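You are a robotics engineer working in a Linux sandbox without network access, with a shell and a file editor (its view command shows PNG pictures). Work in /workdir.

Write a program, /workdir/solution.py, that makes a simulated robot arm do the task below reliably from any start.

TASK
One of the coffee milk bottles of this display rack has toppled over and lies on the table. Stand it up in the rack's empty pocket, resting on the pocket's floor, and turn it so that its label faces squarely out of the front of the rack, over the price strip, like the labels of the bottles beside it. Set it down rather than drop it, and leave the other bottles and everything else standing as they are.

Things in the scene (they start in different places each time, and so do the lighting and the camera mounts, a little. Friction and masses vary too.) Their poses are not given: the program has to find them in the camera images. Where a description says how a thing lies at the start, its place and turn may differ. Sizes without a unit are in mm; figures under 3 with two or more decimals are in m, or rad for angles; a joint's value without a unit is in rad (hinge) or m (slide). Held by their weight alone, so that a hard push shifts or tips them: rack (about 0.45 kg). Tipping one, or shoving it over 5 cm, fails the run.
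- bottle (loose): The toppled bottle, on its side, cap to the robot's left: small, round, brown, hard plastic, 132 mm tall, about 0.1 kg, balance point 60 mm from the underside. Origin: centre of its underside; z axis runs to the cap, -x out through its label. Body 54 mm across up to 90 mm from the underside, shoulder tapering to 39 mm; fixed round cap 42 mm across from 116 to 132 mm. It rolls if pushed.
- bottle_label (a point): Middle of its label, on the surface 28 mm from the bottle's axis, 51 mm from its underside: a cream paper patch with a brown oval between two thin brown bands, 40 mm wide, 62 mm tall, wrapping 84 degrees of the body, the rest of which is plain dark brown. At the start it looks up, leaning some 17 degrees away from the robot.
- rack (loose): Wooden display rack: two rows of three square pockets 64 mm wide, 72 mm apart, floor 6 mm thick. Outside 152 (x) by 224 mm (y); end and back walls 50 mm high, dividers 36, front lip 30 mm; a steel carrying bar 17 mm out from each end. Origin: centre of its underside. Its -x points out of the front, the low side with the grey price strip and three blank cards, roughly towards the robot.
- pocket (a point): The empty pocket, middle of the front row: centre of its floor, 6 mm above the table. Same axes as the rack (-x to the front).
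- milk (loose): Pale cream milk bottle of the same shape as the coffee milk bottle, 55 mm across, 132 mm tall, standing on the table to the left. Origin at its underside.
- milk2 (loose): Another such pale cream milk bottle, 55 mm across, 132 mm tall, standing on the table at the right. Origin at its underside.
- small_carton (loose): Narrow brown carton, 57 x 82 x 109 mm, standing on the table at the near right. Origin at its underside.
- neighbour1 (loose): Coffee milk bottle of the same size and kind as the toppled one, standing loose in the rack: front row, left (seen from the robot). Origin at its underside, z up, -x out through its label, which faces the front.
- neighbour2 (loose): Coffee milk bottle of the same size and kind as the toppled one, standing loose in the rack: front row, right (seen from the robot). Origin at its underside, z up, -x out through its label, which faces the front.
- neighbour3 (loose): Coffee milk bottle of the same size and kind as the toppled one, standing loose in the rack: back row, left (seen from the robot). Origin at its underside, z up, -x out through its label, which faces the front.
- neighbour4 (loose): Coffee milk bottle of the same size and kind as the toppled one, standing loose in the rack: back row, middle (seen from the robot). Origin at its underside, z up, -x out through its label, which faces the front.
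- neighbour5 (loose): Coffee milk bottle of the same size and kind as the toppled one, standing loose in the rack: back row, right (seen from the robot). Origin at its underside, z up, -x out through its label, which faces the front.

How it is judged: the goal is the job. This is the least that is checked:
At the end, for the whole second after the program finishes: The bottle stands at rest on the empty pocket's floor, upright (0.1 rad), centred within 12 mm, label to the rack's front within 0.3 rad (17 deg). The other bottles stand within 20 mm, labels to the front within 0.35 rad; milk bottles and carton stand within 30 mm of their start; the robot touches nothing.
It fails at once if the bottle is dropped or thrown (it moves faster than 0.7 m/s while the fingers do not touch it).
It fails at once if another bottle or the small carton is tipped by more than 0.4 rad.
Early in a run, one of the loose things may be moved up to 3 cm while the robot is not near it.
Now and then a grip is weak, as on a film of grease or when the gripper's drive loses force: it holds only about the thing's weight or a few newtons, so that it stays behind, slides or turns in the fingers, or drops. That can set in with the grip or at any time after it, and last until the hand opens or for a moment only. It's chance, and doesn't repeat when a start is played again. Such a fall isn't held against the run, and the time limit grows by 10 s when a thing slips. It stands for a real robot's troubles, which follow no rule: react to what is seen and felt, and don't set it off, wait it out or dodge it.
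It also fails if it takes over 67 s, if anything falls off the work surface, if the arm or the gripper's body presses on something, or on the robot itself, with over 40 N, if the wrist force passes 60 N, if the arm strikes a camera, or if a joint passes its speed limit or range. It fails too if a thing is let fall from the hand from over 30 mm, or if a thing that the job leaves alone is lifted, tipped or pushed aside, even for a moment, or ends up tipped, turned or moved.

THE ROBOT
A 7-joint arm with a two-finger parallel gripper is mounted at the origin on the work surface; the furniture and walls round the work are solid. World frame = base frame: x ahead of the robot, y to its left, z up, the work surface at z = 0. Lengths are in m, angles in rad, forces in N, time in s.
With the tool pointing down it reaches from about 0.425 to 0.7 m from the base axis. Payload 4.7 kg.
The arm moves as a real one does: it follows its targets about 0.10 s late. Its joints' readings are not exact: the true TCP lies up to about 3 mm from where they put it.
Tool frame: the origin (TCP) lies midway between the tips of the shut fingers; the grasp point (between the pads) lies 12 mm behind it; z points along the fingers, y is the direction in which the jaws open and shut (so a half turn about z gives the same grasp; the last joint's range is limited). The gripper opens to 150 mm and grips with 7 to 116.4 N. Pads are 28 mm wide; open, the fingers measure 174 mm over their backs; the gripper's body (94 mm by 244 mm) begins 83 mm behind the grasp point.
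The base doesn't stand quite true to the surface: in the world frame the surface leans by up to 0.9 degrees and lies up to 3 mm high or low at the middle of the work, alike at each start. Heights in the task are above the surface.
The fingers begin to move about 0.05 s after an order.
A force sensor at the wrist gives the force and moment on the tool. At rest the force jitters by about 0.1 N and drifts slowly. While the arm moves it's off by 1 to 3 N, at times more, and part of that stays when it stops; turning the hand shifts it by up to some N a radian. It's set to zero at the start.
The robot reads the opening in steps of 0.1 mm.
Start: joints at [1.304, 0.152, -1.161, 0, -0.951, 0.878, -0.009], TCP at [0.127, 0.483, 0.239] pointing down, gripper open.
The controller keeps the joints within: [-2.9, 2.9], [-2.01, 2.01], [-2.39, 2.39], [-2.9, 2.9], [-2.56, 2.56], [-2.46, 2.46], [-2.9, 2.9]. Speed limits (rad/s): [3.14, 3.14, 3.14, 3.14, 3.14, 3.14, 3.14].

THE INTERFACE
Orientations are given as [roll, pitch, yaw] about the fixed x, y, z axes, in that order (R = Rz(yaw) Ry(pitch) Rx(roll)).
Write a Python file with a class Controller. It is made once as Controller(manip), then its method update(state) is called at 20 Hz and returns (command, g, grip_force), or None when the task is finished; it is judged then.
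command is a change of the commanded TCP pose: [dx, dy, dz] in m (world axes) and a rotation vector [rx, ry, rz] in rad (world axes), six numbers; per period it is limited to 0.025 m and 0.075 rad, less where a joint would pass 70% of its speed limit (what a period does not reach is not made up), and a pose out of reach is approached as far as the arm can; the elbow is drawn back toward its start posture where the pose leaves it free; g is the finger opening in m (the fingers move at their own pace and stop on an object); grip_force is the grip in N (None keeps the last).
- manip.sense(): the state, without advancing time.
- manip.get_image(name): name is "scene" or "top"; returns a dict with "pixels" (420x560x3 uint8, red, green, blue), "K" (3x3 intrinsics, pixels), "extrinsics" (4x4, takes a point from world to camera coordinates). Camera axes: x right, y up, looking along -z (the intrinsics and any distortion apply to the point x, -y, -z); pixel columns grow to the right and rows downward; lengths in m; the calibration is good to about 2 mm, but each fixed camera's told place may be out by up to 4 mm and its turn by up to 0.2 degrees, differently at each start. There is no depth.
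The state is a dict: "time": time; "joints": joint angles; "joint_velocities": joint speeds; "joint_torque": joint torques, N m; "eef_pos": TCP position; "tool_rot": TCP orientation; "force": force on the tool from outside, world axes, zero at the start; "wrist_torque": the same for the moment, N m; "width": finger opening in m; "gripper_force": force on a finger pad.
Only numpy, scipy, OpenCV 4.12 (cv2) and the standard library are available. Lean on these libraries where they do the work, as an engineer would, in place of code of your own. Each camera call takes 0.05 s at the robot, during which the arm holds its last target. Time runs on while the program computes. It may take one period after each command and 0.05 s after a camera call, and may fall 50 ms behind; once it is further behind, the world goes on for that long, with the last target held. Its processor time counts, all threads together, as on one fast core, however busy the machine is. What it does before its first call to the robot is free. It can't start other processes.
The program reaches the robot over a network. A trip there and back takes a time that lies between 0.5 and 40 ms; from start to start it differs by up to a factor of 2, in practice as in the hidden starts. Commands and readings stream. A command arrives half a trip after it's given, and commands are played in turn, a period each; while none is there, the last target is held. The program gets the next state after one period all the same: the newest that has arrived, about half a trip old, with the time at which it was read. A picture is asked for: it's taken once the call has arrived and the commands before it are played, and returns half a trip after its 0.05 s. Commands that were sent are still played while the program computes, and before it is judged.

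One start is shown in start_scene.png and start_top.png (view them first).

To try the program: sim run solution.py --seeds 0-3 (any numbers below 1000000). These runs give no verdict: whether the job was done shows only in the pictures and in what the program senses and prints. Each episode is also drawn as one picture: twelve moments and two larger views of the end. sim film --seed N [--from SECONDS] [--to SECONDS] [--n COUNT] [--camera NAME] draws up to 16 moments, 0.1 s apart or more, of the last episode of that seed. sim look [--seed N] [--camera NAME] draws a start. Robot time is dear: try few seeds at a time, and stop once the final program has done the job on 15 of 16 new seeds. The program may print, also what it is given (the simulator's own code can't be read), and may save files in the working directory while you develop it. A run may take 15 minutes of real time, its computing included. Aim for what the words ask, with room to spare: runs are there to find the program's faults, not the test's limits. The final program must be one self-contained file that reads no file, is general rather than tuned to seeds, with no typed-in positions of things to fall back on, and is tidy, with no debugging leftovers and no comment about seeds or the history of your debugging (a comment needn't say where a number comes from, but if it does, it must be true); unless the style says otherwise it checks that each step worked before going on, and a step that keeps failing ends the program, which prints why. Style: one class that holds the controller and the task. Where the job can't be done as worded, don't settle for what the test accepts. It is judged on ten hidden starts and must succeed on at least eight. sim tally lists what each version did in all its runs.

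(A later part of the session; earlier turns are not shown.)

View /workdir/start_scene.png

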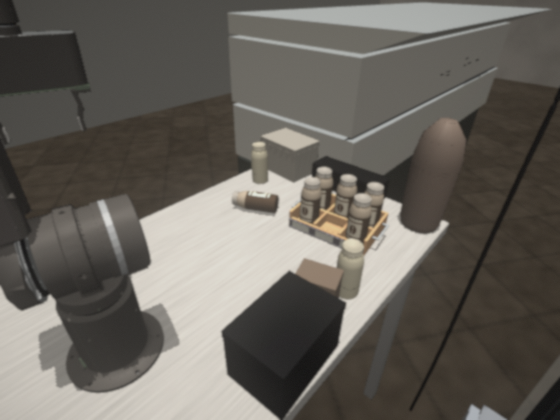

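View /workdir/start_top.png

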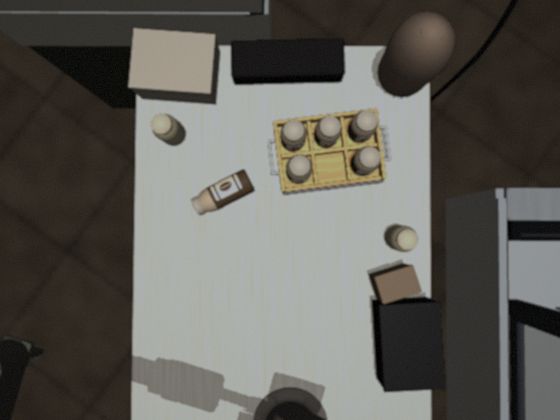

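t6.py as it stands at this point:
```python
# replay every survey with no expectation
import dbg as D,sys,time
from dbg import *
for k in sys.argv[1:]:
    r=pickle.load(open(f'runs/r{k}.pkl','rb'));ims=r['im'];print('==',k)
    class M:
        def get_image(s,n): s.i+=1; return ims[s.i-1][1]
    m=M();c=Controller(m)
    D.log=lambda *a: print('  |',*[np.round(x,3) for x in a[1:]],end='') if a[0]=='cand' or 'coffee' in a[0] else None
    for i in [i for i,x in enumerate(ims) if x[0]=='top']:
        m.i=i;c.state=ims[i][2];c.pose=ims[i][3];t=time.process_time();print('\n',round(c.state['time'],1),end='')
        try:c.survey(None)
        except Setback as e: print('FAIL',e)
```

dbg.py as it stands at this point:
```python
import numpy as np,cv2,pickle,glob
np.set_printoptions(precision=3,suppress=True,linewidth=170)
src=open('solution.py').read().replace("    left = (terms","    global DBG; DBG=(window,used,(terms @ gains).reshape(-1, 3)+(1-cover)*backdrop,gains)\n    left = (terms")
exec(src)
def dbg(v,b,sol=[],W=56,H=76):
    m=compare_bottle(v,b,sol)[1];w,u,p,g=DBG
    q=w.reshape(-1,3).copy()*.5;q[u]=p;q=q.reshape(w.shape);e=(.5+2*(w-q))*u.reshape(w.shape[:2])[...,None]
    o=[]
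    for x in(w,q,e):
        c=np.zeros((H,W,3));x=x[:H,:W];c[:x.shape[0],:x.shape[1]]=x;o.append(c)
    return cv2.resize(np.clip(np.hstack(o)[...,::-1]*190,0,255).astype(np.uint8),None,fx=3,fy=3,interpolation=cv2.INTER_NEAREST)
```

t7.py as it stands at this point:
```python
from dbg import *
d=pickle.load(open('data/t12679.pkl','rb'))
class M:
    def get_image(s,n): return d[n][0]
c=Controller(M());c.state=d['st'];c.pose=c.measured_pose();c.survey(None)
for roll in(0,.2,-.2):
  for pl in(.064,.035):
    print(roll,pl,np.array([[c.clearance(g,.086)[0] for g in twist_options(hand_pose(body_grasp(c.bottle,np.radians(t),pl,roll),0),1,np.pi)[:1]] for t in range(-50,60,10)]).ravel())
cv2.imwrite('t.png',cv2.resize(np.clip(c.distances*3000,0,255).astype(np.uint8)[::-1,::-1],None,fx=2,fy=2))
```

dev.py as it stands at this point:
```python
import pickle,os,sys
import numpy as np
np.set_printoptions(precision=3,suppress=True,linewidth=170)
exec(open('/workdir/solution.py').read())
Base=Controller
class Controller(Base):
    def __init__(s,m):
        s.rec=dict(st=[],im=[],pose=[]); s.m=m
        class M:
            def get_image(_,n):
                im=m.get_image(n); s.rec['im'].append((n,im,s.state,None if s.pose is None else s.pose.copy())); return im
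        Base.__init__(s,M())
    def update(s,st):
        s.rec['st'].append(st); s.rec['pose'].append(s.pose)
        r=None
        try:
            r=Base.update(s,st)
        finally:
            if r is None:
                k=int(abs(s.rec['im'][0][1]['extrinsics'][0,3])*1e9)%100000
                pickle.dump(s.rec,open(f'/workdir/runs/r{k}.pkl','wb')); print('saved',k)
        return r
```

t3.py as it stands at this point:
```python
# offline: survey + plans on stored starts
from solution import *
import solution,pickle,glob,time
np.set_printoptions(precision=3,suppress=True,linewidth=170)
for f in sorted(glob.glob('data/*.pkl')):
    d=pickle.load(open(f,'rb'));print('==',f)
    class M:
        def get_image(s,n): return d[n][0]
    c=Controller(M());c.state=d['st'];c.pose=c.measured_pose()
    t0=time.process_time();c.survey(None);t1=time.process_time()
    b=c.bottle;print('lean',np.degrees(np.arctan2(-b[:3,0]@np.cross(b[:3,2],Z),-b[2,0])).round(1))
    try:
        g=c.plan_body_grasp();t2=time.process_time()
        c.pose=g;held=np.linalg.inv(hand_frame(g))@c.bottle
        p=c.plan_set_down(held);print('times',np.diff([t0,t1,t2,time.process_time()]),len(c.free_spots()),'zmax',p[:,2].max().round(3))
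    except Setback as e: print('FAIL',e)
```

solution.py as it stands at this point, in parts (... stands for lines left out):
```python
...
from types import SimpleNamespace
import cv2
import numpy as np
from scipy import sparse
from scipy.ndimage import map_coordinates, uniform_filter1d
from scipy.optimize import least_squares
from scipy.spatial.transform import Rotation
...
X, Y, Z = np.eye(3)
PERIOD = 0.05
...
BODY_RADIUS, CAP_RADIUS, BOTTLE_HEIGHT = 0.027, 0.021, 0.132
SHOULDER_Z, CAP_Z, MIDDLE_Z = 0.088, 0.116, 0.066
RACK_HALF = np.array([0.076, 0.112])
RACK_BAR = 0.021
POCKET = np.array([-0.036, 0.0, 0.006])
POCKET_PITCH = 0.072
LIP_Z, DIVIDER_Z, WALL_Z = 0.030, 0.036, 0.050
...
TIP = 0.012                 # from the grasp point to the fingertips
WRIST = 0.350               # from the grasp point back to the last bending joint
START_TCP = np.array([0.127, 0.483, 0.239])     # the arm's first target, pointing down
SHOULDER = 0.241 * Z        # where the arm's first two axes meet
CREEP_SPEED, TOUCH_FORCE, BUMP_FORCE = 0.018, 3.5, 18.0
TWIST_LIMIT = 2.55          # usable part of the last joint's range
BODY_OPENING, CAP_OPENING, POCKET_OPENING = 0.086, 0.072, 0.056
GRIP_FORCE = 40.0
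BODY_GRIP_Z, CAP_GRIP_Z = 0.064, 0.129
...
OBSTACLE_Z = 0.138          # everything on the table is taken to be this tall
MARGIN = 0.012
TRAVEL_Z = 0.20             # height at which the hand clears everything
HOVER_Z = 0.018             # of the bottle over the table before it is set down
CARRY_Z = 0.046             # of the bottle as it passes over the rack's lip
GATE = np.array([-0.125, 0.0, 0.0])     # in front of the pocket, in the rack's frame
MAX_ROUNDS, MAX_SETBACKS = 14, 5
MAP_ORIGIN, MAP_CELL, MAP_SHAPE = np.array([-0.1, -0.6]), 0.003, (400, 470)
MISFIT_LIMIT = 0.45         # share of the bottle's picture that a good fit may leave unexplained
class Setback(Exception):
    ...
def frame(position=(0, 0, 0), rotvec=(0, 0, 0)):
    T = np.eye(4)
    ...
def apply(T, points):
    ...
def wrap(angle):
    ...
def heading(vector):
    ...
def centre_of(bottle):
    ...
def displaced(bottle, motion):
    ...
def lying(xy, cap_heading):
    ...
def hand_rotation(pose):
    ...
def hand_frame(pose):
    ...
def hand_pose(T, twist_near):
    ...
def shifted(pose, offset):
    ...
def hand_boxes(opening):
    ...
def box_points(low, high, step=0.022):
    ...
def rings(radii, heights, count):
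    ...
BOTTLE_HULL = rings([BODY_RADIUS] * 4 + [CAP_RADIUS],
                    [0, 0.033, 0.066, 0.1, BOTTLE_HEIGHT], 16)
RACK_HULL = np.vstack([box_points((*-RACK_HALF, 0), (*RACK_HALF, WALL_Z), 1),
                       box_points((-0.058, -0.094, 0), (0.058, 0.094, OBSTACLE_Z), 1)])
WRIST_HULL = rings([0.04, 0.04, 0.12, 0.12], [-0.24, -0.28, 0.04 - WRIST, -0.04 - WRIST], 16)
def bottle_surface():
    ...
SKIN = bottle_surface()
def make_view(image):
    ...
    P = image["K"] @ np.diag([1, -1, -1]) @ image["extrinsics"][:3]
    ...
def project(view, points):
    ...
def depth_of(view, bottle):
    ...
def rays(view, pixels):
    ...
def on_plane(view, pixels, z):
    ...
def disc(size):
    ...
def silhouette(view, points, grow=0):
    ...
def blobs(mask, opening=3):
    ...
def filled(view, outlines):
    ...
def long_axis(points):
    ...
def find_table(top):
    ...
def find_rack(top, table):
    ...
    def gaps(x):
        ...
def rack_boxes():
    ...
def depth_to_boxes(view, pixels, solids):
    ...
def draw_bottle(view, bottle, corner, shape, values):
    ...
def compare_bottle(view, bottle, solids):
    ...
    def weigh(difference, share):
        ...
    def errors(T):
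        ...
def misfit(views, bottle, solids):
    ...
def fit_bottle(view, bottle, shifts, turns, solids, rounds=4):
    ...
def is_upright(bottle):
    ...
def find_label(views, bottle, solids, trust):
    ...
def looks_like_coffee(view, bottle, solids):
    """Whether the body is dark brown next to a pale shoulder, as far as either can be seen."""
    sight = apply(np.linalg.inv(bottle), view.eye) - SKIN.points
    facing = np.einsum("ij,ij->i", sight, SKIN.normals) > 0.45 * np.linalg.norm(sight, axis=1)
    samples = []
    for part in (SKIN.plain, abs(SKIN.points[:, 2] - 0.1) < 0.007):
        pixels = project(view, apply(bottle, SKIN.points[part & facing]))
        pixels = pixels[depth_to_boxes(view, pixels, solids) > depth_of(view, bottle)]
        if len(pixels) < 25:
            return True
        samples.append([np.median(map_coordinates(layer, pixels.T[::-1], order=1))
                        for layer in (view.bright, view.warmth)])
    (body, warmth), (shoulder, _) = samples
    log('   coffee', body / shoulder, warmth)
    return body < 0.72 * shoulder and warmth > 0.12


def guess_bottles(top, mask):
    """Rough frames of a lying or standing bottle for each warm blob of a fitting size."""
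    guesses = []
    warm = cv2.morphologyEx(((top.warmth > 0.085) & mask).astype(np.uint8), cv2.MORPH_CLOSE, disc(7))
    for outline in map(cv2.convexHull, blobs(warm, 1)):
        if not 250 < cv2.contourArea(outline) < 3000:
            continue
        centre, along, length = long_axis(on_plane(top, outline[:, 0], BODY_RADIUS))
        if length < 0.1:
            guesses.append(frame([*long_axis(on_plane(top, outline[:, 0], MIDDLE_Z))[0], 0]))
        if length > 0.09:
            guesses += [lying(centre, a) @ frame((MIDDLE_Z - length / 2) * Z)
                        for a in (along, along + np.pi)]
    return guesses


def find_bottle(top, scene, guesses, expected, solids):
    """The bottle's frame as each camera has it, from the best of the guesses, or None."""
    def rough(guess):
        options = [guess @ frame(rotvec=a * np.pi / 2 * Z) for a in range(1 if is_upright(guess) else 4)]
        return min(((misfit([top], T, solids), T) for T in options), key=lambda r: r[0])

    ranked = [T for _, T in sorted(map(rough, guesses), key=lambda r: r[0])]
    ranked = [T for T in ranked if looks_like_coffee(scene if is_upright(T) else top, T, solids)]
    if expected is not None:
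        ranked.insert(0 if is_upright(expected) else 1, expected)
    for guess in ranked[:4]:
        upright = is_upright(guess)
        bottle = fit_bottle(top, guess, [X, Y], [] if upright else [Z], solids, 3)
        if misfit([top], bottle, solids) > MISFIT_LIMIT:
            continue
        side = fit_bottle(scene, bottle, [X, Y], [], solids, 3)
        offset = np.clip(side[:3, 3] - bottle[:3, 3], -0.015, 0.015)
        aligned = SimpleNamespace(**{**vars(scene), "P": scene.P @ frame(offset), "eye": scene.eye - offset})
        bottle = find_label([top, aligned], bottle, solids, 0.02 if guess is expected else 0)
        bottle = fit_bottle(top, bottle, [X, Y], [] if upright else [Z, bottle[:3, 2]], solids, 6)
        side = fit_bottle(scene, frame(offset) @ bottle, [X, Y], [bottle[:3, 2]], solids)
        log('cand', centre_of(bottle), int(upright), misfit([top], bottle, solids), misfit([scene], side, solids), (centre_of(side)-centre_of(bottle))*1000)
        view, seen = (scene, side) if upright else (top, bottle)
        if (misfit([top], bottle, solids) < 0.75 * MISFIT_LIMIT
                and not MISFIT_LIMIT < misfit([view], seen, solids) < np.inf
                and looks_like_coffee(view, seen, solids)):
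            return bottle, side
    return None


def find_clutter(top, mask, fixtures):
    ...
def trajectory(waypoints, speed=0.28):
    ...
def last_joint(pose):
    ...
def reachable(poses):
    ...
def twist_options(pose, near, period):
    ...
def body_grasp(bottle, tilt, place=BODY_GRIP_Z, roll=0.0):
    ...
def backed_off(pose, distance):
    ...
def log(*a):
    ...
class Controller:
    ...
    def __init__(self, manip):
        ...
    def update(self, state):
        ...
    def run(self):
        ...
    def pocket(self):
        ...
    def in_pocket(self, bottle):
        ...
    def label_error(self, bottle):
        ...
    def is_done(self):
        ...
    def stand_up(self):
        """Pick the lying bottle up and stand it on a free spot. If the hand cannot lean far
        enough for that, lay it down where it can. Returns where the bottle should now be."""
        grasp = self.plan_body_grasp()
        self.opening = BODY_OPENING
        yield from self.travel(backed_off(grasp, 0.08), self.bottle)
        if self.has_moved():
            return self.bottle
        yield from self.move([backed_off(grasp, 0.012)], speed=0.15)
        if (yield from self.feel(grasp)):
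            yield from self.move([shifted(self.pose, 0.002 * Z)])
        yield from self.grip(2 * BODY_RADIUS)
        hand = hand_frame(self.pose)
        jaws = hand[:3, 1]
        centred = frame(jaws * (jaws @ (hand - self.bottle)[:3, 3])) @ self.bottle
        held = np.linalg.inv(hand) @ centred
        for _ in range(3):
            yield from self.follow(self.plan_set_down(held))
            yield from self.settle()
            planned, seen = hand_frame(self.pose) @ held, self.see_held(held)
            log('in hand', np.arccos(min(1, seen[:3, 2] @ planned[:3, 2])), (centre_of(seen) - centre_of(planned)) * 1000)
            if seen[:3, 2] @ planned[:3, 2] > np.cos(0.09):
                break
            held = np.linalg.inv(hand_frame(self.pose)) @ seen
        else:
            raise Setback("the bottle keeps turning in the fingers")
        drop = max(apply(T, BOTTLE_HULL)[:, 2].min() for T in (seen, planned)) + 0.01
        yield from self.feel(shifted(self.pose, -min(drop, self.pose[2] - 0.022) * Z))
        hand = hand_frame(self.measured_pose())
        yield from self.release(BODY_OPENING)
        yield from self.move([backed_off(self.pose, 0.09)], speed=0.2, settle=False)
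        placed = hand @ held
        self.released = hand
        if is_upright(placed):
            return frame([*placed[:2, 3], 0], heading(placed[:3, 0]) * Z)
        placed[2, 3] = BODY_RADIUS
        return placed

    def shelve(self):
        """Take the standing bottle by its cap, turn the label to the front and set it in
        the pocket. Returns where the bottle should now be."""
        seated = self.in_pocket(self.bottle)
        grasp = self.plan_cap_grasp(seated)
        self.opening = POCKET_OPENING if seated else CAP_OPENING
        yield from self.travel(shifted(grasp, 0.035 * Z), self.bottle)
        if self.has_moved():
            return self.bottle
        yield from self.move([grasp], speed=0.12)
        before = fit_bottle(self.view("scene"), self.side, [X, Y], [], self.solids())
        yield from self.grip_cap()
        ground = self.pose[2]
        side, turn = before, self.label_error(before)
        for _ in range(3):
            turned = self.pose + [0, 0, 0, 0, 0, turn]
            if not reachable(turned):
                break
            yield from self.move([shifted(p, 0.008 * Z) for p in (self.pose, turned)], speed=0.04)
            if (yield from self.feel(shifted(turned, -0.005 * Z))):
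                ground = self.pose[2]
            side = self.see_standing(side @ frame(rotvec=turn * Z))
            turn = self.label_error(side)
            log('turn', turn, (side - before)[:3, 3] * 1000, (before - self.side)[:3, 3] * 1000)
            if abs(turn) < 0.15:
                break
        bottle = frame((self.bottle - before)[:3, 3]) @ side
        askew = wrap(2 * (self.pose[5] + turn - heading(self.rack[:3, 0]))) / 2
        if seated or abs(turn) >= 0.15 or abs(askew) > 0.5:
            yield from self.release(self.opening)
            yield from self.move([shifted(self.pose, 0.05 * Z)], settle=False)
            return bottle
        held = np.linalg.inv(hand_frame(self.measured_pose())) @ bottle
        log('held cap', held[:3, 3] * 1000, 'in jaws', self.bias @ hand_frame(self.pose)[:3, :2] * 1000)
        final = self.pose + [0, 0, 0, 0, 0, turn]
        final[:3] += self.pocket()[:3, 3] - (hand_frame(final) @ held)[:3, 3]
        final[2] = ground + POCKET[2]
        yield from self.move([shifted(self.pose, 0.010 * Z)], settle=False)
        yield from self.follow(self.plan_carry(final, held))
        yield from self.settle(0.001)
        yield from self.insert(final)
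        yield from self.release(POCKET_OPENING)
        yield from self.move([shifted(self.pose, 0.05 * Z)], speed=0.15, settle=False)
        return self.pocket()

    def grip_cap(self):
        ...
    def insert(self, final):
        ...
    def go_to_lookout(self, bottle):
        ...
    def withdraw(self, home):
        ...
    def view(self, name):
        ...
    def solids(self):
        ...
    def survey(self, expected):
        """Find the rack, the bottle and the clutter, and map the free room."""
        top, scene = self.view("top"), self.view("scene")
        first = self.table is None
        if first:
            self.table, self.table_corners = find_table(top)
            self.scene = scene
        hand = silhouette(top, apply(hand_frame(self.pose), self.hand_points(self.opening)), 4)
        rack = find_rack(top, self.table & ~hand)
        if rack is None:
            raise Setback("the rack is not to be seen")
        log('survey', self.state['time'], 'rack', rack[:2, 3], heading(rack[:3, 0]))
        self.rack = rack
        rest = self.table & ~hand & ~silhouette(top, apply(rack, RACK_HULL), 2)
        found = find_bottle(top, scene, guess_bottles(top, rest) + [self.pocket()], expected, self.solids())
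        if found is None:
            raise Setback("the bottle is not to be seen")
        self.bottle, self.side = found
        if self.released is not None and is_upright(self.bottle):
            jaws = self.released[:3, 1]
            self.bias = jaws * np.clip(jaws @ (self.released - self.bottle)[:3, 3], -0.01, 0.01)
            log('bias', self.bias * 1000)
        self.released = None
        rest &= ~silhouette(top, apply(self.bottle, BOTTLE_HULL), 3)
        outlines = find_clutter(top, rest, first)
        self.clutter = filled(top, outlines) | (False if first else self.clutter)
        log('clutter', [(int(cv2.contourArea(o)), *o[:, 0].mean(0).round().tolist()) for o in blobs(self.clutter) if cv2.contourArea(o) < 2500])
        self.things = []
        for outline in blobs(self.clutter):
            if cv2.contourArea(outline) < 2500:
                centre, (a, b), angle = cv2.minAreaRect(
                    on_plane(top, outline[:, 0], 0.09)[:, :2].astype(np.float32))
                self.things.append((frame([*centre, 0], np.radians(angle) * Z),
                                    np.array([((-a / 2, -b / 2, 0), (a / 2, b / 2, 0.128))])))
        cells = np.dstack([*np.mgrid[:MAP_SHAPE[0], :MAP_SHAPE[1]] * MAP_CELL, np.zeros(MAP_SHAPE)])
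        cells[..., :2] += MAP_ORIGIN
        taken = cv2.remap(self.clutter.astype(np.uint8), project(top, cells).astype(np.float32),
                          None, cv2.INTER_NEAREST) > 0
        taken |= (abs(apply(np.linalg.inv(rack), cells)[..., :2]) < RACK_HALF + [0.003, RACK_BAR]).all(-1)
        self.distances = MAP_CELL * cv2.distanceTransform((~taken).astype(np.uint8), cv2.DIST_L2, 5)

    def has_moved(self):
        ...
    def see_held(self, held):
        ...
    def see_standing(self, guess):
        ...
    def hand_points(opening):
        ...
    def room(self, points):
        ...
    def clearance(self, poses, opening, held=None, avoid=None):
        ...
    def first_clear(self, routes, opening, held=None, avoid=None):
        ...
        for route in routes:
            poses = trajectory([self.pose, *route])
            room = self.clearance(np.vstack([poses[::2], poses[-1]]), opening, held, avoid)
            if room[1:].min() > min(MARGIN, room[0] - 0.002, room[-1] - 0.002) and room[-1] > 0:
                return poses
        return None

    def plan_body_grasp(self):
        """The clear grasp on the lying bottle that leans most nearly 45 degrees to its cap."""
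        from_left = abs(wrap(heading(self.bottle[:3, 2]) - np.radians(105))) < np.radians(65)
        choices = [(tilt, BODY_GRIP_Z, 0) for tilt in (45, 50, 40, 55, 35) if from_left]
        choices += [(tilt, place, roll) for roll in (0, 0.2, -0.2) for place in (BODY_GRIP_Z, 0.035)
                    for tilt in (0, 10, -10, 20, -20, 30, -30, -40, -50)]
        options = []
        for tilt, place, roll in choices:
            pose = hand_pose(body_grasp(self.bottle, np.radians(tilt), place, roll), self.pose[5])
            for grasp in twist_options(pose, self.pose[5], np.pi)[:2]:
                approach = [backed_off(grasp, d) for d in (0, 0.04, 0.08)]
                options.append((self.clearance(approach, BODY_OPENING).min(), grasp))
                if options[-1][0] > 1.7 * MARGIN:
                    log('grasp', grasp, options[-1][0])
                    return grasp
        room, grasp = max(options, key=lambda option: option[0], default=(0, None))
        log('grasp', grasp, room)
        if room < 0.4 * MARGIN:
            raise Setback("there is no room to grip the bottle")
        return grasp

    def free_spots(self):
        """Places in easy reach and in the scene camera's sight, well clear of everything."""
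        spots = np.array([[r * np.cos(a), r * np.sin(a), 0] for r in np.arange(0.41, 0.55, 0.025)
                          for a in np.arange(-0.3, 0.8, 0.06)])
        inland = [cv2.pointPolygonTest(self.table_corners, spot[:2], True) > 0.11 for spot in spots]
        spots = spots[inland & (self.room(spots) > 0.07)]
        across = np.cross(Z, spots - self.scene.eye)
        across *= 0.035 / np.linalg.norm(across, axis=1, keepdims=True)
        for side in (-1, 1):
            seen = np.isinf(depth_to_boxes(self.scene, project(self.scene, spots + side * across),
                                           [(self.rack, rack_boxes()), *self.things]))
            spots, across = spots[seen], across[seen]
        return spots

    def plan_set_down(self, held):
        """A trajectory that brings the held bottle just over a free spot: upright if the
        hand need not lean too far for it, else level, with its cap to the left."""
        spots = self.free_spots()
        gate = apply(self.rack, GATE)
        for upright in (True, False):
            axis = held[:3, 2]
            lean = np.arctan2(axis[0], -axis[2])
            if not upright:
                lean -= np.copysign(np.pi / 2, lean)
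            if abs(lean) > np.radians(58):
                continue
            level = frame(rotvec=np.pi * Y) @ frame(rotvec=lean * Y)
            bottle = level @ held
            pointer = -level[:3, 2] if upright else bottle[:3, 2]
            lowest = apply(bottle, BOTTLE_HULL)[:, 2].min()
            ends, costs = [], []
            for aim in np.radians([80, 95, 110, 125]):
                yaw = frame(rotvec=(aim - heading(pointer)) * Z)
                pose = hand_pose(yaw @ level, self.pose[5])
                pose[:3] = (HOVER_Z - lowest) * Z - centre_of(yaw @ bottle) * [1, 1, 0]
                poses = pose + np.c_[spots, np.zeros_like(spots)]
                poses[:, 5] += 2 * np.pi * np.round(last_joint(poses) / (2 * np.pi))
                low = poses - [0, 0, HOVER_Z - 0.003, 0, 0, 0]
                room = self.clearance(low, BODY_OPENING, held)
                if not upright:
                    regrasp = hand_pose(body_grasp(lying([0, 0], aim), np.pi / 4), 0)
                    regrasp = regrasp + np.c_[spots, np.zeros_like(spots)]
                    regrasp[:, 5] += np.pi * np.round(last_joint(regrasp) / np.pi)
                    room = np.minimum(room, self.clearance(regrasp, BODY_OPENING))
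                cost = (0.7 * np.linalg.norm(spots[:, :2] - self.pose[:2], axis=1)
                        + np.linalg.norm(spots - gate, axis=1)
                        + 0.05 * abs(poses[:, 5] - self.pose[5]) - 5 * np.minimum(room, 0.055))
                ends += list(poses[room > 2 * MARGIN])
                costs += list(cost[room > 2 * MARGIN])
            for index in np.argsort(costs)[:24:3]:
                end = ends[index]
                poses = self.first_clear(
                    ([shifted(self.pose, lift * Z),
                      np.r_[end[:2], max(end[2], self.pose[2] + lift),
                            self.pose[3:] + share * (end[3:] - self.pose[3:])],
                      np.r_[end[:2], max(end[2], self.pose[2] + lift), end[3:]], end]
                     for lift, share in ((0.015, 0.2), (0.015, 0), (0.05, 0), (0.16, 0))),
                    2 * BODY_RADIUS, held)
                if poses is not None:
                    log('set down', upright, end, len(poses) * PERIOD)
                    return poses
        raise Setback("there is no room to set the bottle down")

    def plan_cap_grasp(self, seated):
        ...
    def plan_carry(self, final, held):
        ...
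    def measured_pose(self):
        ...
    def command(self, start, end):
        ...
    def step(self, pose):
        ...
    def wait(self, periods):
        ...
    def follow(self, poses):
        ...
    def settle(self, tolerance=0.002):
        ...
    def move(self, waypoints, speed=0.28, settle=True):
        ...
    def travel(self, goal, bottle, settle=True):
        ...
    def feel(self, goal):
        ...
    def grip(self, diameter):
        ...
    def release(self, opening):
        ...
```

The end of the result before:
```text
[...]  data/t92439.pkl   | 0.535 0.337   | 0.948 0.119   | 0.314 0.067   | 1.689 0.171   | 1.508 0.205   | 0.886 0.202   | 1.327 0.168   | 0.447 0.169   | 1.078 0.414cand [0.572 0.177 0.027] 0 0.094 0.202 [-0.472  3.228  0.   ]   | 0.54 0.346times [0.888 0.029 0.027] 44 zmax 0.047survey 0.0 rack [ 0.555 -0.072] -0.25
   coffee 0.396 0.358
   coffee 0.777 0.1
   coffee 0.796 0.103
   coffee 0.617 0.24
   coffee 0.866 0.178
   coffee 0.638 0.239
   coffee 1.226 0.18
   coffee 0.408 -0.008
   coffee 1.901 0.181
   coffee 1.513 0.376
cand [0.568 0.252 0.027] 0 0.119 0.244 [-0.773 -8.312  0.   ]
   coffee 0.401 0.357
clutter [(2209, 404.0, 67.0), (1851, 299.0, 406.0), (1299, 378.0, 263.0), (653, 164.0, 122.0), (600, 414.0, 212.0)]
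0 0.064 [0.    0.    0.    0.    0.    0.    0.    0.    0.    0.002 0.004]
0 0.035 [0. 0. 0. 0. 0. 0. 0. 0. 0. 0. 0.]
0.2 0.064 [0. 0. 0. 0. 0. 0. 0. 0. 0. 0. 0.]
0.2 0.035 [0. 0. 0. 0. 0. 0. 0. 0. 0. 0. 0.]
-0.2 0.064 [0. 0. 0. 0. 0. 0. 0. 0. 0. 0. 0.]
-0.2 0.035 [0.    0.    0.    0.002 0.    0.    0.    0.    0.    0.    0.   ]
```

```bash
cd /workdir; python3 - <<'E'
s=open('solution.py').read()
def rep(a,b,n=1):
    global s
    assert s.count(a)>=1,a
    s=s.replace(a,b)
def between(a,b,new):
    global s
    i=s.index(a);j=s.index(b,i);s=s[:i]+new+s[j:]
between("        samples.append([np.median","\n\ndef guess_bottles",'''        samples.append(np.median(cv2.remap(view.pixels, pixels[None].astype(np.float32), None,
                                           cv2.INTER_LINEAR)[0], axis=0))
    body, shoulder = samples
    log('   coffee', body.sum() / shoulder.sum(), (body[0] - body[1]) / body.mean())
    return body.sum() < 0.8 * shoulder.sum() and body[0] - body[1] > 0.045 * body.mean()
''')
rep("    ranked = [T for T in ranked if looks_like_coffee(scene if is_upright(T) else top, T, solids)]\n","")
rep('''        found = find_bottle(top, scene, guess_bottles(top, rest) + [self.pocket()], expected, self.solids())
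''','''        if first:
            guesses = [T for T in guess_bottles(top, rest) if not is_upright(T)]
        else:
            known = cv2.dilate(self.clutter.astype(np.uint8), disc(3)) > 0
            guesses = guess_bottles(top, rest & ~known) + [self.pocket()]
        found = find_bottle(top, scene, guesses, expected, self.solids())
''')
rep('''        choices = [(tilt, BODY_GRIP_Z, 0) for tilt in (45, 50, 40, 55, 35) if from_left]
''','''        choices = [(tilt, place, 0) for place in (BODY_GRIP_Z, 0.08)
                   for tilt in (45, 50, 40, 55, 35) if from_left]
''')
rep("for place in (BODY_GRIP_Z, 0.035)","for place in (BODY_GRIP_Z, 0.03)")
open('solution.py','w').write(s)
E
OMP_NUM_THREADS=1 python3 t6.py 76363 85239 39534 52798 32450;  OMP_NUM_THREADS=1 python3 t3.py | grep -e == -e cand -e FAIL -e coffee -e times | tr -d '\n' | sed 's/==/\n/g; s/coffee/|/g'
cat > t7.py <<'E'
import dbg as D
from dbg import *
D.log=lambda *a:None
rng=np.random.default_rng(0);R=[]
for f in sorted(glob.glob('data/*.pkl')):
    d=pickle.load(open(f,'rb'))
    class M:
        def get_image(s,n): return d[n][0]
    c=Controller(M());c.state=d['st'];c.pose=c.measured_pose();c.survey(None);b=c.bottle;o=[]
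    for k in range(9):
        c.bottle=frame(.025*np.array([np.cos(k*np.pi/4),np.sin(k*np.pi/4),0])*(k>0))@b
        try: g=c.plan_body_grasp();o.append('%3d/%3d'%(c.clearance(g,.086)[0]*1000,np.degrees(np.hypot(*g[3:5]))*-np.sign(g[3])))
        except Setback: o.append(' FAIL %d'%(c.room(apply(c.bottle,BOTTLE_HULL)).min()*1000))
    print(f[5:-4].ljust(7),*o)
E
echo; python3 t7.py
```

```text
== 76363

 0.0  | [0.456 0.107 0.027] 0 0.102 0.247 [-2.939 -0.889 -0.   ]  | 0.408 0.194
 2.9  | [0.456 0.107 0.027] 0 0.109 0.254 [-2.986 -0.904  0.   ]  | 0.411 0.195
 7.0  | [0.459 0.09  0.027] 0 0.111 0.238 [-2.757 -0.637 -0.   ]  | 0.41 0.182
 21.1  | [0.464 0.055 0.066] 1 0.155 0.183 [-1.705 -0.17   0.   ]  | 0.57 0.077
 36.2  | [ 0.564 -0.086  0.072] 1 0.208 0.161 [-2.467 -0.839  0.   ]  | 0.539 0.097== 85239

 0.0  | [0.553 0.249 0.027] 0 0.092 0.178 [ 1.266 -6.808 -0.   ]  | 0.395 0.214
 2.6  | [0.553 0.249 0.027] 0 0.092 0.184 [ 1.234 -6.808  0.   ]  | 0.396 0.216
 10.0  | [0.576 0.239 0.027] 0 0.093 0.207 [ 1.113 -7.021  0.   ]  | 0.391 0.217
 22.2  | [0.452 0.236 0.027] 0 0.089 0.187 [ 1.133 -7.525  0.   ]  | 0.406 0.21
 34.4  | [0.439 0.142 0.066] 1 0.157 0.156 [ 3.015 -5.397  0.   ]  | 0.367 0.174
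 49.9  | [ 0.546 -0.074  0.072] 1 0.154 0.155 [ 3.736 -6.865  0.   ]  | 0.44 0.157== 39534

 0.0  | [0.382 0.266 0.027] 0 0.13 0.192 [-9.251 -2.297  0.   ]  | 0.378 0.211
 2.6  | [0.397 0.275 0.027] 0 0.289 0.39 [-8.993 -2.43   0.   ]  | 0.618 0.203
 6.6  | [0.396 0.276 0.027] 0 0.19 0.236 [-9.083 -0.541  0.   ]  | 0.334 0.183
 19.4  | [0.406 0.098 0.066] 1 0.2 0.151 [-7.036  0.831  0.   ]  | 0.421 0.164
 33.8  | [0.532 0.032 0.072] 1 0.186 0.179 [-8.133 -0.538  0.   ]  | 0.436 0.165== 52798

 0.0  | [0.541 0.128 0.027] 0 0.115 0.199 [-4.953  0.541  0.   ]  | 0.419 0.208
 2.9  | [0.561 0.12  0.027] 0 0.124 0.201 [-4.748  0.635 -0.   ]  | 0.421 0.206
 14.1  | [0.454 0.081 0.027] 0 0.119 0.188 [-4.27   0.988  0.   ]  | 0.435 0.202
 25.9  | [0.46  0.055 0.066] 1 0.143 0.163 [-0.623  4.514  0.   ]  | 0.343 0.165
 41.1  | [ 0.556 -0.159  0.072] 1 0.2 0.193 [-1.213  4.975  0.   ]  | 0.385 0.12== 32450

 0.0  | [0.387 0.275 0.027] 0 0.177 0.239 [-3.662 -2.821  0.   ]  | 0.394 0.225
 2.6  | [0.387 0.275 0.027] 0 0.179 0.233 [-3.673 -2.845  0.   ]  | 0.396 0.225
 6.7  | [0.405 0.267 0.027] 0 0.19 0.246 [-3.542 -2.947 -0.   ]  | 0.394 0.238
 18.5  | [0.396 0.099 0.066] 1 0.15 0.168 [ 0.114 -0.467  0.   ]  | 0.502 0.081
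 32.6  | [ 0.523 -0.077  0.072] 1 0.198 0.172 [ 2.437 -0.862  0.   ]  | 0.602 0.084
 data/s0.pklcand [0.456 0.107 0.027] 0 0.102 0.25 [-2.932 -0.882  0.   ]   | 0.408 0.194times [0.867 0.003 0.018] 43 zmax 0.082
 data/s1.pklcand [0.553 0.249 0.027] 0 0.092 0.183 [ 1.297 -6.793  0.   ]   | 0.395 0.214times [0.646 0.021 0.022] 31 zmax 0.047
 data/s2.pklcand [0.541 0.128 0.027] 0 0.115 0.198 [-4.948  0.56   0.   ]   | 0.419 0.208times [0.812 0.02  0.026] 47 zmax 0.047
 data/s3.pklcand [0.382 0.266 0.027] 0 0.13 0.191 [-9.254 -2.31   0.   ]   | 0.378 0.211times [0.73  0.002 0.012] 24 zmax 0.082
 data/s4.pklcand [0.434 0.253 0.027] 0 0.201 0.205 [-3.682 -2.755  0.   ]   | 0.404 0.256times [0.754 0.002 0.01 ] 13 zmax 0.082
 data/s5.pklcand [0.387 0.275 0.027] 0 0.177 0.234 [-3.69  -2.847  0.   ]   | 0.394 0.225times [0.718 0.002 0.013] 27 zmax 0.082
 data/t10386.pklcand [0.423 0.192 0.027] 0 0.094 0.284 [0.023 1.507 0.   ]   | 0.534 0.127times [0.839 0.002 0.014] 37 zmax 0.082
 data/t10523.pklcand [0.554 0.138 0.027] 0 0.147 0.3 [1.229 4.301 0.   ]   | 0.508 0.113times [0.673 0.018 0.024] 48 zmax 0.047
 data/t12679.pklcand [0.568 0.252 0.027] 0 0.119 0.244 [-0.773 -8.312  0.   ]   | 0.396 0.211times [0.775 0.12  0.023] 35 zmax 0.189
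 data/t19637.pklcand [0.526 0.117 0.027] 0 0.186 0.387 [-9.217 -3.393 -0.   ]   | 0.408 0.2times [0.713 0.02  0.024] 40 zmax 0.047
 data/t38205.pklcand [0.396 0.195 0.027] 0 0.217 0.336 [ 0.251 -0.638  0.   ]   | 0.404 0.253times [0.731 0.002 0.017] 54 zmax 0.082
 data/t3883.pklcand [0.449 0.122 0.027] 0 0.132 0.272 [-7.062 -3.23   0.   ]   | 0.41 0.224times [0.747 0.002 0.019] 67 zmax 0.082
 data/t41913.pklcand [0.47  0.128 0.027] 0 0.123 0.229 [-1.303 -1.863 -0.   ]   | 0.448 0.21times [0.779 0.002 0.013] 36 zmax 0.082
 data/t42651.pklcand [0.402 0.273 0.027] 0 0.154 0.293 [-4.161 -8.659  0.   ]   | 0.4 0.212times [0.803 0.002 0.011] 28 zmax 0.082
 data/t55827.pklcand [0.441 0.115 0.027] 0 0.119 0.532 [-8.918 -6.263  0.   ]   | 0.52 0.134times [0.719 0.002 0.012] 27 zmax 0.082
 data/t60873.pklcand [0.554 0.231 0.027] 0 0.096 0.301 [-4.283  1.324  0.   ]   | 0.326 0.213times [0.725 0.029 0.024] 45 zmax 0.047
 data/t61972.pklcand [0.394 0.273 0.027] 0 0.109 0.16 [-6.139 -1.717  0.   ]   | 0.511 0.126times [0.774 0.002 0.01 ] 16 zmax 0.082
 data/t63326.pklcand [0.527 0.217 0.027] 0 0.161 0.241 [-7.708  2.488  0.   ]   | 0.373 0.236times [0.621 0.028 0.023] 37 zmax 0.047
 data/t63406.pklcand [0.392 0.214 0.027] 0 0.117 0.216 [ 1.18  -1.265  0.   ]   | 0.51 0.108times [0.749 0.002 0.016] 48 zmax 0.082
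 data/t65222.pklcand [0.522 0.117 0.027] 0 0.102 0.184 [-1.558 -1.741 -0.   ]   | 0.325 0.21times [0.788 0.027 0.028] 51 zmax 0.047
 data/t688.pklcand [0.751 0.272 0.027] 0 0.226 1.996 [-1.223 -2.003  0.   ]   | 0.987 0.027cand [0.412 0.135 0.027] 0 0.158 0.219 [-1.199 -6.111  0.   ]   | 0.548 0.11times [1.294 0.002 0.012] 31 zmax 0.082
 data/t81655.pklcand [0.454 0.173 0.027] 0 0.157 0.24 [1.351 2.795 0.   ]   | 0.388 0.224times [0.731 0.021 0.019] 24 zmax 0.047
 data/t89287.pklcand [0.438 0.199 0.027] 0 0.119 0.177 [-0.599  0.994  0.   ]   | 0.558 0.104times [0.718 0.002 0.011] 24 zmax 0.082
 data/t92439.pklcand [0.572 0.177 0.027] 0 0.094 0.202 [-0.472  3.228  0.   ]   | 0.52 0.197times [0.755 0.03  0.023] 44 zmax 0.047
s0       74/ 44  80/ 44  92/ 44  99/ 44  92/ 44  76/ 44  57/ 44  49/ 44  61/ 44
s1       20/ -9  20/ 11  28/ -9  31/-29  22/ -9  25/  0  24/  0  22/ 11  20/ 11
s2       47/  0  33/  0  22/  0  32/  0  51/  0  67/  0  63/  0  44/  0  31/  0
s3      115/ 44 112/ 44 131/ 44 139/ 44 134/ 44 118/ 44  99/ 44  90/ 44  97/ 44
s4       68/ 44  84/ 44  93/ 44  88/ 44  72/ 44  53/ 44  43/ 44  49/ 44  68/ 44
s5      123/ 44 118/ 44 137/ 44 147/ 44 144/ 44 132/ 44 113/ 44  99/ 44 102/ 44
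t10386   75/ 44  54/ 44  70/ 44  89/ 44 100/ 44  96/ 44  80/ 44  61/ 44  50/ 44
t10523   31/  0  30/-19  26/  0  44/  0  52/  0  23/ 34  30/  0  34/  0  30/ -9
t12679    8/ 54  FAIL 14   9/ 54  25/ 44  24/ 44  21/ 44  12/ 54  FAIL 30  FAIL 14
t19637   59/  0  38/  0  55/  0  69/  0  73/  0  54/  0  24/ 34  50/  0  35/  0
t38205   94/ 44  80/ 44  99/ 44 115/ 44 119/ 44 109/ 44  91/ 44  73/ 44  69/ 44
t3883    79/ 44  59/ 44  76/ 44  94/ 44 104/ 44 100/ 44  83/ 44  64/ 44  54/ 44
t41913   40/ 44  38/ 44  55/ 44  64/ 44  64/ 44  53/ 44  35/ 44  22/ 49  26/ 49
t42651  180/ 44 168/ 44 186/ 44 201/ 44 200/ 44 181/ 44 165/ 44 159/ 44 155/ 44
t55827   64/ 44  44/ 44  60/ 44  79/ 44  71/ 44  55/ 44  52/ 44  47/ 44  39/ 44
t60873   25/-39  15/-22  25/ 49  22/ 44  25/ 54  24/-29  30/-29  30/-15  19/-22
t61972  142/ 44 152/ 44 167/ 44 163/ 44 147/ 44 128/ 44 117/ 44 121/ 44 137/ 44
t63326   32/-29  27/-39  24/-39  26/-29  31/-19  26/ -9  25/ -9  29/-19  26/-29
t63406   76/ 44  58/ 44  77/ 44  94/ 44 101/ 44  94/ 44  77/ 44  59/ 44  51/ 44
t65222   32/-19  21/-19  23/-29  28/-29  22/ 54  27/  0  30/  0  24/  0  25/ -9
t688     62/ 44  66/ 44  83/ 44  83/ 44  73/ 44  54/ 44  38/ 44  41/ 44  57/ 44
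t81655   40/  0  29/ -9  22/  0  30/ 44  33/ 44  23/ 44  34/  0  42/  0  27/  0
t89287   61/ 44  76/ 44  86/ 44  84/ 44  71/ 44  53/ 44  38/ 44  40/ 44  57/ 44
t92439   27/  0  20/ -9  26/-19  25/-29  29/-19  29/ -9  32/ -9  21/-19  21/ -9
```

```bash
cd /workdir; python3 - <<'E'
s=open('solution.py').read()
def rep(a,b,n=1):
    global s
    assert s.count(a)>=1,a
    s=s.replace(a,b)
def between(a,b,new):
    global s
    i=s.index(a);j=s.index(b,i);s=s[:i]+new+s[j:]
between("    def plan_body_grasp","    def free_spots",'''    def plan_pick(self):
        """A grasp on the lying bottle, with the opening and the diameter that go with it.
        Best is round the middle, leaning 45 degrees toward the cap; where that is not clear,
        any other lean or place will do, and failing all those the one with the most room."""
        from_left = abs(wrap(heading(self.bottle[:3, 2]) - np.radians(105))) < np.radians(65)
        choices = [(tilt, place, 0) for place in (BODY_GRIP_Z, 0.08)
                   for tilt in (45, 50, 40, 55, 35) if from_left]
        choices += [(tilt, place, roll) for roll in (0, 0.2, -0.2) for place in (BODY_GRIP_Z, 0.03)
                    for tilt in (0, 10, -10, 20, -20, 30, -30, -40, -50)]
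        choices += [(tilt, CAP_GRIP_Z, 0) for tilt in (20, 10, 0, 30, 45)]
        best = 0.4 * MARGIN, None
        for tilt, place, roll in choices:
            opening, radius = (CAP_OPENING, CAP_RADIUS) if place > CAP_Z else (BODY_OPENING, BODY_RADIUS)
            pose = hand_pose(lying_grasp(self.bottle, np.radians(tilt), place, roll), self.pose[5])
            for grasp in twist_options(pose, self.pose[5], np.pi)[:2]:
                room = self.clearance([backed_off(grasp, d) for d in (0, 0.04, 0.08)], opening).min()
                if room > best[0]:
                    best = room, (grasp, opening, 2 * radius)
            if best[0] > 1.7 * MARGIN:
                break
        log('grasp', best[0], *(best[1] or ()))
        if best[1] is None:
            raise Setback("there is no room to grip the bottle")
        return best[1]

''')
s=s.replace("body_grasp(","lying_grasp(")
rep('''        grasp = self.plan_lying_grasp()
        self.opening = BODY_OPENING
''','''        grasp, self.opening, diameter = self.plan_pick()
''')
rep("yield from self.grip(2 * BODY_RADIUS)","yield from self.grip(diameter)")
rep("yield from self.release(BODY_OPENING)","yield from self.release(self.opening)")
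rep("                    2 * BODY_RADIUS, held)","                    self.state[\"width\"], held)")
rep("if not is_upright(T)]","if not is_upright(T) and np.linalg.norm(centre_of(T)) < 0.72]")
open('solution.py','w').write(s)
E
sed -i 's/g=c.plan_body_grasp();o.append(\(.*\)c.clearance(g,.086)/g,op,_=c.plan_pick();o.append(\1c.clearance(g,op)/' t7.py; sed -i 's/c.plan_body_grasp()/c.plan_pick()[0]/' t3.py;python3 t7.py | grep -e 12679 -e 60873
sim run dev.py --seeds 5-10 > o.txt; grep -v -e clutter -e coffee -e "rack \[" o.txt
```

```text
t12679   39/ 19  38/ 19  56/ 19  25/ 44  24/ 44  21/ 44  31/ 29  20/ 29  22/ 19
t60873   25/-39  20/ 19  25/ 49  22/ 44  25/ 54  24/-29  30/-29  30/-15  20/ 44
seed 5: ran (29.77 s, 1.82 s of it while the program computed)
  peaks (forces smoothed over 0.04 s; joint_speed as a share of its limit): {'wrist_N': 10.36, 'joint_speed': 0.48}
  printed:
    cand [0.434 0.253 0.027] 0 0.201 0.204 [-3.658 -2.739  0.   ]
    cand [0.434 0.253 0.027] 0 0.202 0.203 [-3.708 -2.683  0.   ]
    pocket [-84.639 142.009] 2.892
    grasp 0.068 [ 0.434  0.251  0.029 -0.779 -0.101  1.7  ] 0.086 0.054
    moved? [ 0.069 -0.034  0.   ] 0.203
    touch False 0.212 29.203 28.57
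    grip 7.192 53.126 39.984
    set down True [ 0.407  0.214  0.082 -0.641 -0.449 -0.96 ] 2.55
    held 0.159
    in hand 0.038 [ 1.229 -1.755  1.583]
    touch True 3.874 62.941 61.305
    cand [0.412 0.216 0.066] 1 0.177 0.156 [-0.921 -0.59   0.   ]
    bias [-3.522 -2.48   0.003]
    pocket [-119.075  166.368] 0.578
    moved? [0.366 0.86  0.   ] 0.128
    grip 17.35 41.107 40.001
    touch True 5.414 128.548 124.403
    standing 0.136
    turn -0.129 [ 0.873 -0.255  0.   ] [0.421 0.916 0.   ]
    held cap [ -1.454   1.248 128.451] in jaws [ 3.173 -2.912]
    touch True 8.372 135.924 133.548
    insert (0, 0) True 1.376
    cand [0.509 0.036 0.072] 1 0.21 0.179 [-0.113 -0.95   0.   ]
    pocket [0.628 0.064] 0.07
    Done: the bottle stands in the pocket, label to the front.
    saved 74197
seed 6: ran (43.83 s, 2.83 s of it while the program computed)
  peaks (forces smoothed over 0.04 s; joint_speed as a share of its limit): {'wrist_N': 12.65, 'joint_speed': 0.47}
  printed:
    cand [0.554 0.138 0.027] 0 0.147 0.3 [1.229 4.301 0.   ]
    cand [0.554 0.138 0.027] 0 0.151 0.296 [1.26  4.302 0.   ]
    pocket [ -9.777 158.878] -3.105
    grasp 0.032 [0.553 0.136 0.029 0.    0.    1.474] 0.086 0.054
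    moved? [ 7.4   -0.237  0.   ] 0.913
    cand [0.577 0.135 0.027] 0 0.15 0.299 [ 1.487  3.857 -0.   ]
    pocket [ 13.789 157.95 ] -3.114
    grasp 0.033 [ 0.577  0.133  0.029  0.174 -0.017  1.473] 0.086 0.054
    moved? [0.675 0.788 0.   ] 0.317
    touch False 0.197 29.493 28.407
    grip 11.992 53.126 39.967
    set down False [0.454 0.169 0.047 0.173 0.015 1.658] 1.05
    held 0.233
    in hand 0.055 [-0.181  2.065  5.072]
    touch True 4.589 27.826 26.206
    cand [0.456 0.17  0.027] 0 0.144 0.265 [0.544 3.808 0.   ]
    pocket [-97.86  184.916] 3.008
    grasp 0.054 [ 0.457  0.168  0.029 -0.783 -0.057  1.643] 0.086 0.054
    moved? [-0.024  0.049  0.   ] 0.247
    touch False -0.214 29.22 28.568
    grip 21.758 53.126 39.982
    set down True [ 0.427  0.08   0.082 -0.64  -0.448 -0.96 ] 2.5
    held 0.213
    in hand 0.024 [ 1.085 -1.549  7.258]
    touch True 5.177 63.257 61.307
    cand [0.432 0.08  0.066] 1 0.182 0.171 [2.585 5.125 0.   ]
    bias [-2.833 -1.995  0.005]
    pocket [-125.249  158.379] 0.573
    moved? [-0.053 -0.001  0.   ] 0.153
    grip 31.65 41.107 39.999
    touch True 10.078 128.671 124.405
    standing 0.145
    turn -0.05 [-2.388 -3.258  0.   ] [0.907 0.694 0.   ]
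    held cap [  1.183  -2.132 128.613] in jaws [ 2.681 -2.195]
    touch True 8.277 136.054 133.671
    insert (0, 0) True 1.383
    cand [ 0.548 -0.087  0.072] 1 0.17 0.151 [2.62 4.8  0.  ]
    pocket [2.434 0.333] 0.038
    Done: the bottle stands in the pocket, label to the front.
    saved 10523
seed 7: ran (31.84 s, 2.28 s of it while the program computed)
  peaks (forces smoothed over 0.04 s; joint_speed as a share of its limit): {'wrist_N': 10.61, 'joint_speed': 0.46}
  printed:
    cand [0.449 0.122 0.027] 0 0.132 0.272 [-7.062 -3.23   0.   ]
    cand [0.449 0.122 0.027] 0 0.13 0.288 [-7.063 -3.144  0.   ]
    pocket [-154.786  151.37 ] 2.838
    grasp 0.08 [ 0.45   0.12   0.029 -0.778 -0.109  1.71 ] 0.086 0.054
    moved? [-12.587  -6.112   0.   ] 0.274
    cand [0.436 0.114 0.027] 0 0.13 0.284 [-7.384 -3.082  0.   ]
    pocket [-167.007  141.902] 2.837
    grasp 0.094 [ 0.436  0.112  0.029 -0.778 -0.11   1.711] 0.086 0.054
    moved? [-0.086  0.093  0.   ] 0.26
    touch False -0.032 29.501 27.941
    grip 9.85 53.025 39.983
    set down True [ 0.458  0.029  0.082 -0.644 -0.451 -0.96 ] 2.55
    held 0.223
    in hand 0.022 [-0.014  0.02  -1.721]
    touch True 5.276 65.212 63.099
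    cand [0.464 0.032 0.066] 1 0.137 0.189 [-4.016 -1.641  0.   ]
    bias [-4.444 -3.129  0.009]
    pocket [-145.396  128.194] 0.488
    moved? [-0.369 -0.48   0.   ] 0.172
    grip 19.65 41.107 39.992
    touch True 6.041 128.609 124.409
    standing 0.172
    turn -0.112 [-2.261 -2.066  0.   ] [1.241 0.509 0.   ]
    held cap [  0.055   0.28  128.55 ] in jaws [ 3.88  -3.806]
    touch True 6.739 135.883 133.609
    insert (0, 0) True 1.274
    cand [ 0.59  -0.117  0.072] 1 0.164 0.166 [-6.376 -2.795  0.   ]
    pocket [3.253 1.896] 0.051
    Done: the bottle stands in the pocket, label to the front.
    saved 3883
seed 8: ran (29.96 s, 1.86 s of it while the program computed)
  peaks (forces smoothed over 0.04 s; joint_speed as a share of its limit): {'wrist_N': 11.77, 'joint_speed': 0.46}
  printed:
    cand [0.396 0.195 0.027] 0 0.217 0.336 [ 0.251 -0.638  0.   ]
    cand [0.411 0.198 0.027] 0 0.223 0.322 [0.508 0.134 0.   ]
    pocket [-134.456  238.324] -3.079
    grasp 0.08 [ 0.411  0.196  0.029 -0.781 -0.083  1.677] 0.086 0.054
    moved? [-0.156 -0.361  0.   ] 0.26
    touch False -0.206 29.101 28.578
    grip 7.175 53.126 39.992
    set down True [ 0.451  0.084  0.082 -0.644 -0.451 -0.96 ] 2.55
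    held 0.21
    in hand 0.03 [ 1.659 -2.369  5.086]
    touch True 6.541 63.721 61.298
    cand [0.456 0.084 0.066] 1 0.192 0.171 [3.878 2.369 0.   ]
    bias [-2.028 -1.431  0.004]
    pocket [-105.576  184.949] 0.854
    moved? [ 0.75  -0.003  0.   ] 0.164
    grip 17.342 41.107 39.999
    touch True 5.311 128.642 124.404
    standing 0.145
    turn -0.065 [-2.767 -3.473  0.   ] [2.421 1.342 0.   ]
    held cap [  3.625  -2.429 128.538] in jaws [ 2.242 -1.065]
    touch True 6.429 136.009 133.642
    insert (0, 0) True 1.368
    cand [ 0.595 -0.08   0.072] 1 0.215 0.22 [ 6.75  -0.151  0.   ]
    pocket [ 3.899 -0.634] 0.162
    Done: the bottle stands in the pocket, label to the front.
    saved 38205
seed 9: ran (43.69 s, 2.53 s of it while the program computed)
  peaks (forces smoothed over 0.04 s; joint_speed as a share of its limit): {'wrist_N': 11.73, 'joint_speed': 0.47}
  printed:
    cand [0.527 0.217 0.027] 0 0.161 0.241 [-7.708  2.488  0.   ]
    cand [0.546 0.225 0.027] 0 0.155 0.223 [-7.291  1.849 -0.   ]
    pocket [108.892 316.068] -2.728
    grasp 0.022 [ 0.545  0.223  0.029  0.509 -0.124  1.331] 0.086 0.054
    moved? [0.562 0.598 0.   ] 0.203
    touch False -0.879 29.38 28.475
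    grip 8.708 53.126 39.948
    set down False [0.464 0.141 0.047 0.519 0.045 1.658] 1.1
    held 0.102
    in hand 0.069 [-0.282  3.226  1.604]
    touch True 4.988 29.149 28.041
    cand [0.47  0.141 0.027] 0 0.15 0.206 [-7.149  2.248  0.   ]
    pocket [ 39.714 240.365] -3.034
    grasp 0.051 [ 0.47   0.139  0.029 -0.784 -0.053  1.638] 0.086 0.054
    moved? [-0.125  0.036  0.   ] 0.199
    touch False -0.072 29.21 28.569
    grip 18.908 52.924 39.948
    set down True [ 0.451  0.084  0.082 -0.641 -0.449 -0.96 ] 2.5
    held 0.199
    in hand 0.021 [-1.16   1.657  1.432]
    touch True 4.438 66.542 64.906
    cand [0.461 0.088 0.066] 1 0.148 0.142 [-6.209  2.126  0.   ]
    bias [-7.306 -5.14   0.01 ]
    pocket [ 28.736 255.44 ] 0.737
    moved? [0.622 0.553 0.   ] 0.152
    grip 28.7 41.107 39.993
    touch True 6.894 128.627 124.41
    standing 0.134
    turn -0.031 [-1.478 -3.417  0.   ] [1.387 1.231 0.   ]
    held cap [ -3.929   0.239 128.588] in jaws [ 8.052 -3.869]
    touch True 4.71 143.014 141.727
    insert (0, 0) True 8.387
    cand [ 0.475 -0.17   0.072] 1 0.194 0.156 [-4.913  2.186  0.   ]
    pocket [ 0.539 -1.461] -0.001
    Done: the bottle stands in the pocket, label to the front.
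    saved 63326
seed 10: ran (32.56 s, 2.77 s of it while the program computed)
  peaks (forces smoothed over 0.04 s; joint_speed as a share of its limit): {'wrist_N': 13.89, 'joint_speed': 0.45}
  printed:
    cand [0.423 0.192 0.027] 0 0.094 0.284 [0.023 1.507 0.   ]
    cand [0.423 0.192 0.027] 0 0.091 0.283 [0.054 1.541 0.   ]
    pocket [-146.92   138.542] 2.725
    grasp 0.076 [ 0.424  0.19   0.029 -0.77  -0.156  1.771] 0.086 0.054
    moved? [ 4.637 -9.703  0.   ] 0.408
    cand [0.43  0.172 0.027] 0 0.091 0.276 [0.41  1.698 0.   ]
    pocket [-136.198  120.504] 2.726
    grasp 0.073 [ 0.431  0.17   0.029 -0.769 -0.157  1.772] 0.086 0.054
    moved? [0.093 0.209 0.   ] 0.274
    touch False -0.187 29.292 27.941
    grip 10.625 53.025 39.995
    set down True [ 0.427  0.08   0.082 -0.644 -0.451 -0.96 ] 2.6
    held 0.232
    in hand 0.017 [ 0.159 -0.227  4.364]
    touch True 5.392 66.202 63.999
    cand [0.432 0.083 0.066] 1 0.171 0.188 [4.082 3.595 0.   ]
    bias [-4.425 -3.118  0.009]
    pocket [-141.865   94.308] 0.402
    moved? [-0.584 -0.671  0.   ] 0.204
    grip 20.542 41.107 40.001
    touch True 8.948 128.634 124.409
    standing 0.21
    turn -0.04 [-1.058 -1.693  0.   ] [0.805 0.577 0.   ]
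    held cap [ -0.924   0.868 128.58 ] in jaws [ 3.672 -3.977]
    touch True 5.095 135.748 133.634
    insert (0, 0) True 1.115
    cand [ 0.554 -0.038  0.072] 1 0.193 0.15 [2.967 1.859 0.   ]
    pocket [2.632 1.623] -0.013
    Done: the bottle stands in the pocket, label to the front.
    saved 10386
seed 5 drawn, picture: /workdir/pics/film_37_5.png
seed 6 drawn, picture: /workdir/pics/film_37_6.png
seed 7 drawn, picture: /workdir/pics/film_37_7.png
seed 8 drawn, picture: /workdir/pics/film_37_8.png
seed 9 drawn, picture: /workdir/pics/film_37_9.png
seed 10 drawn, picture: /workdir/pics/film_37_10.png
6 run
```

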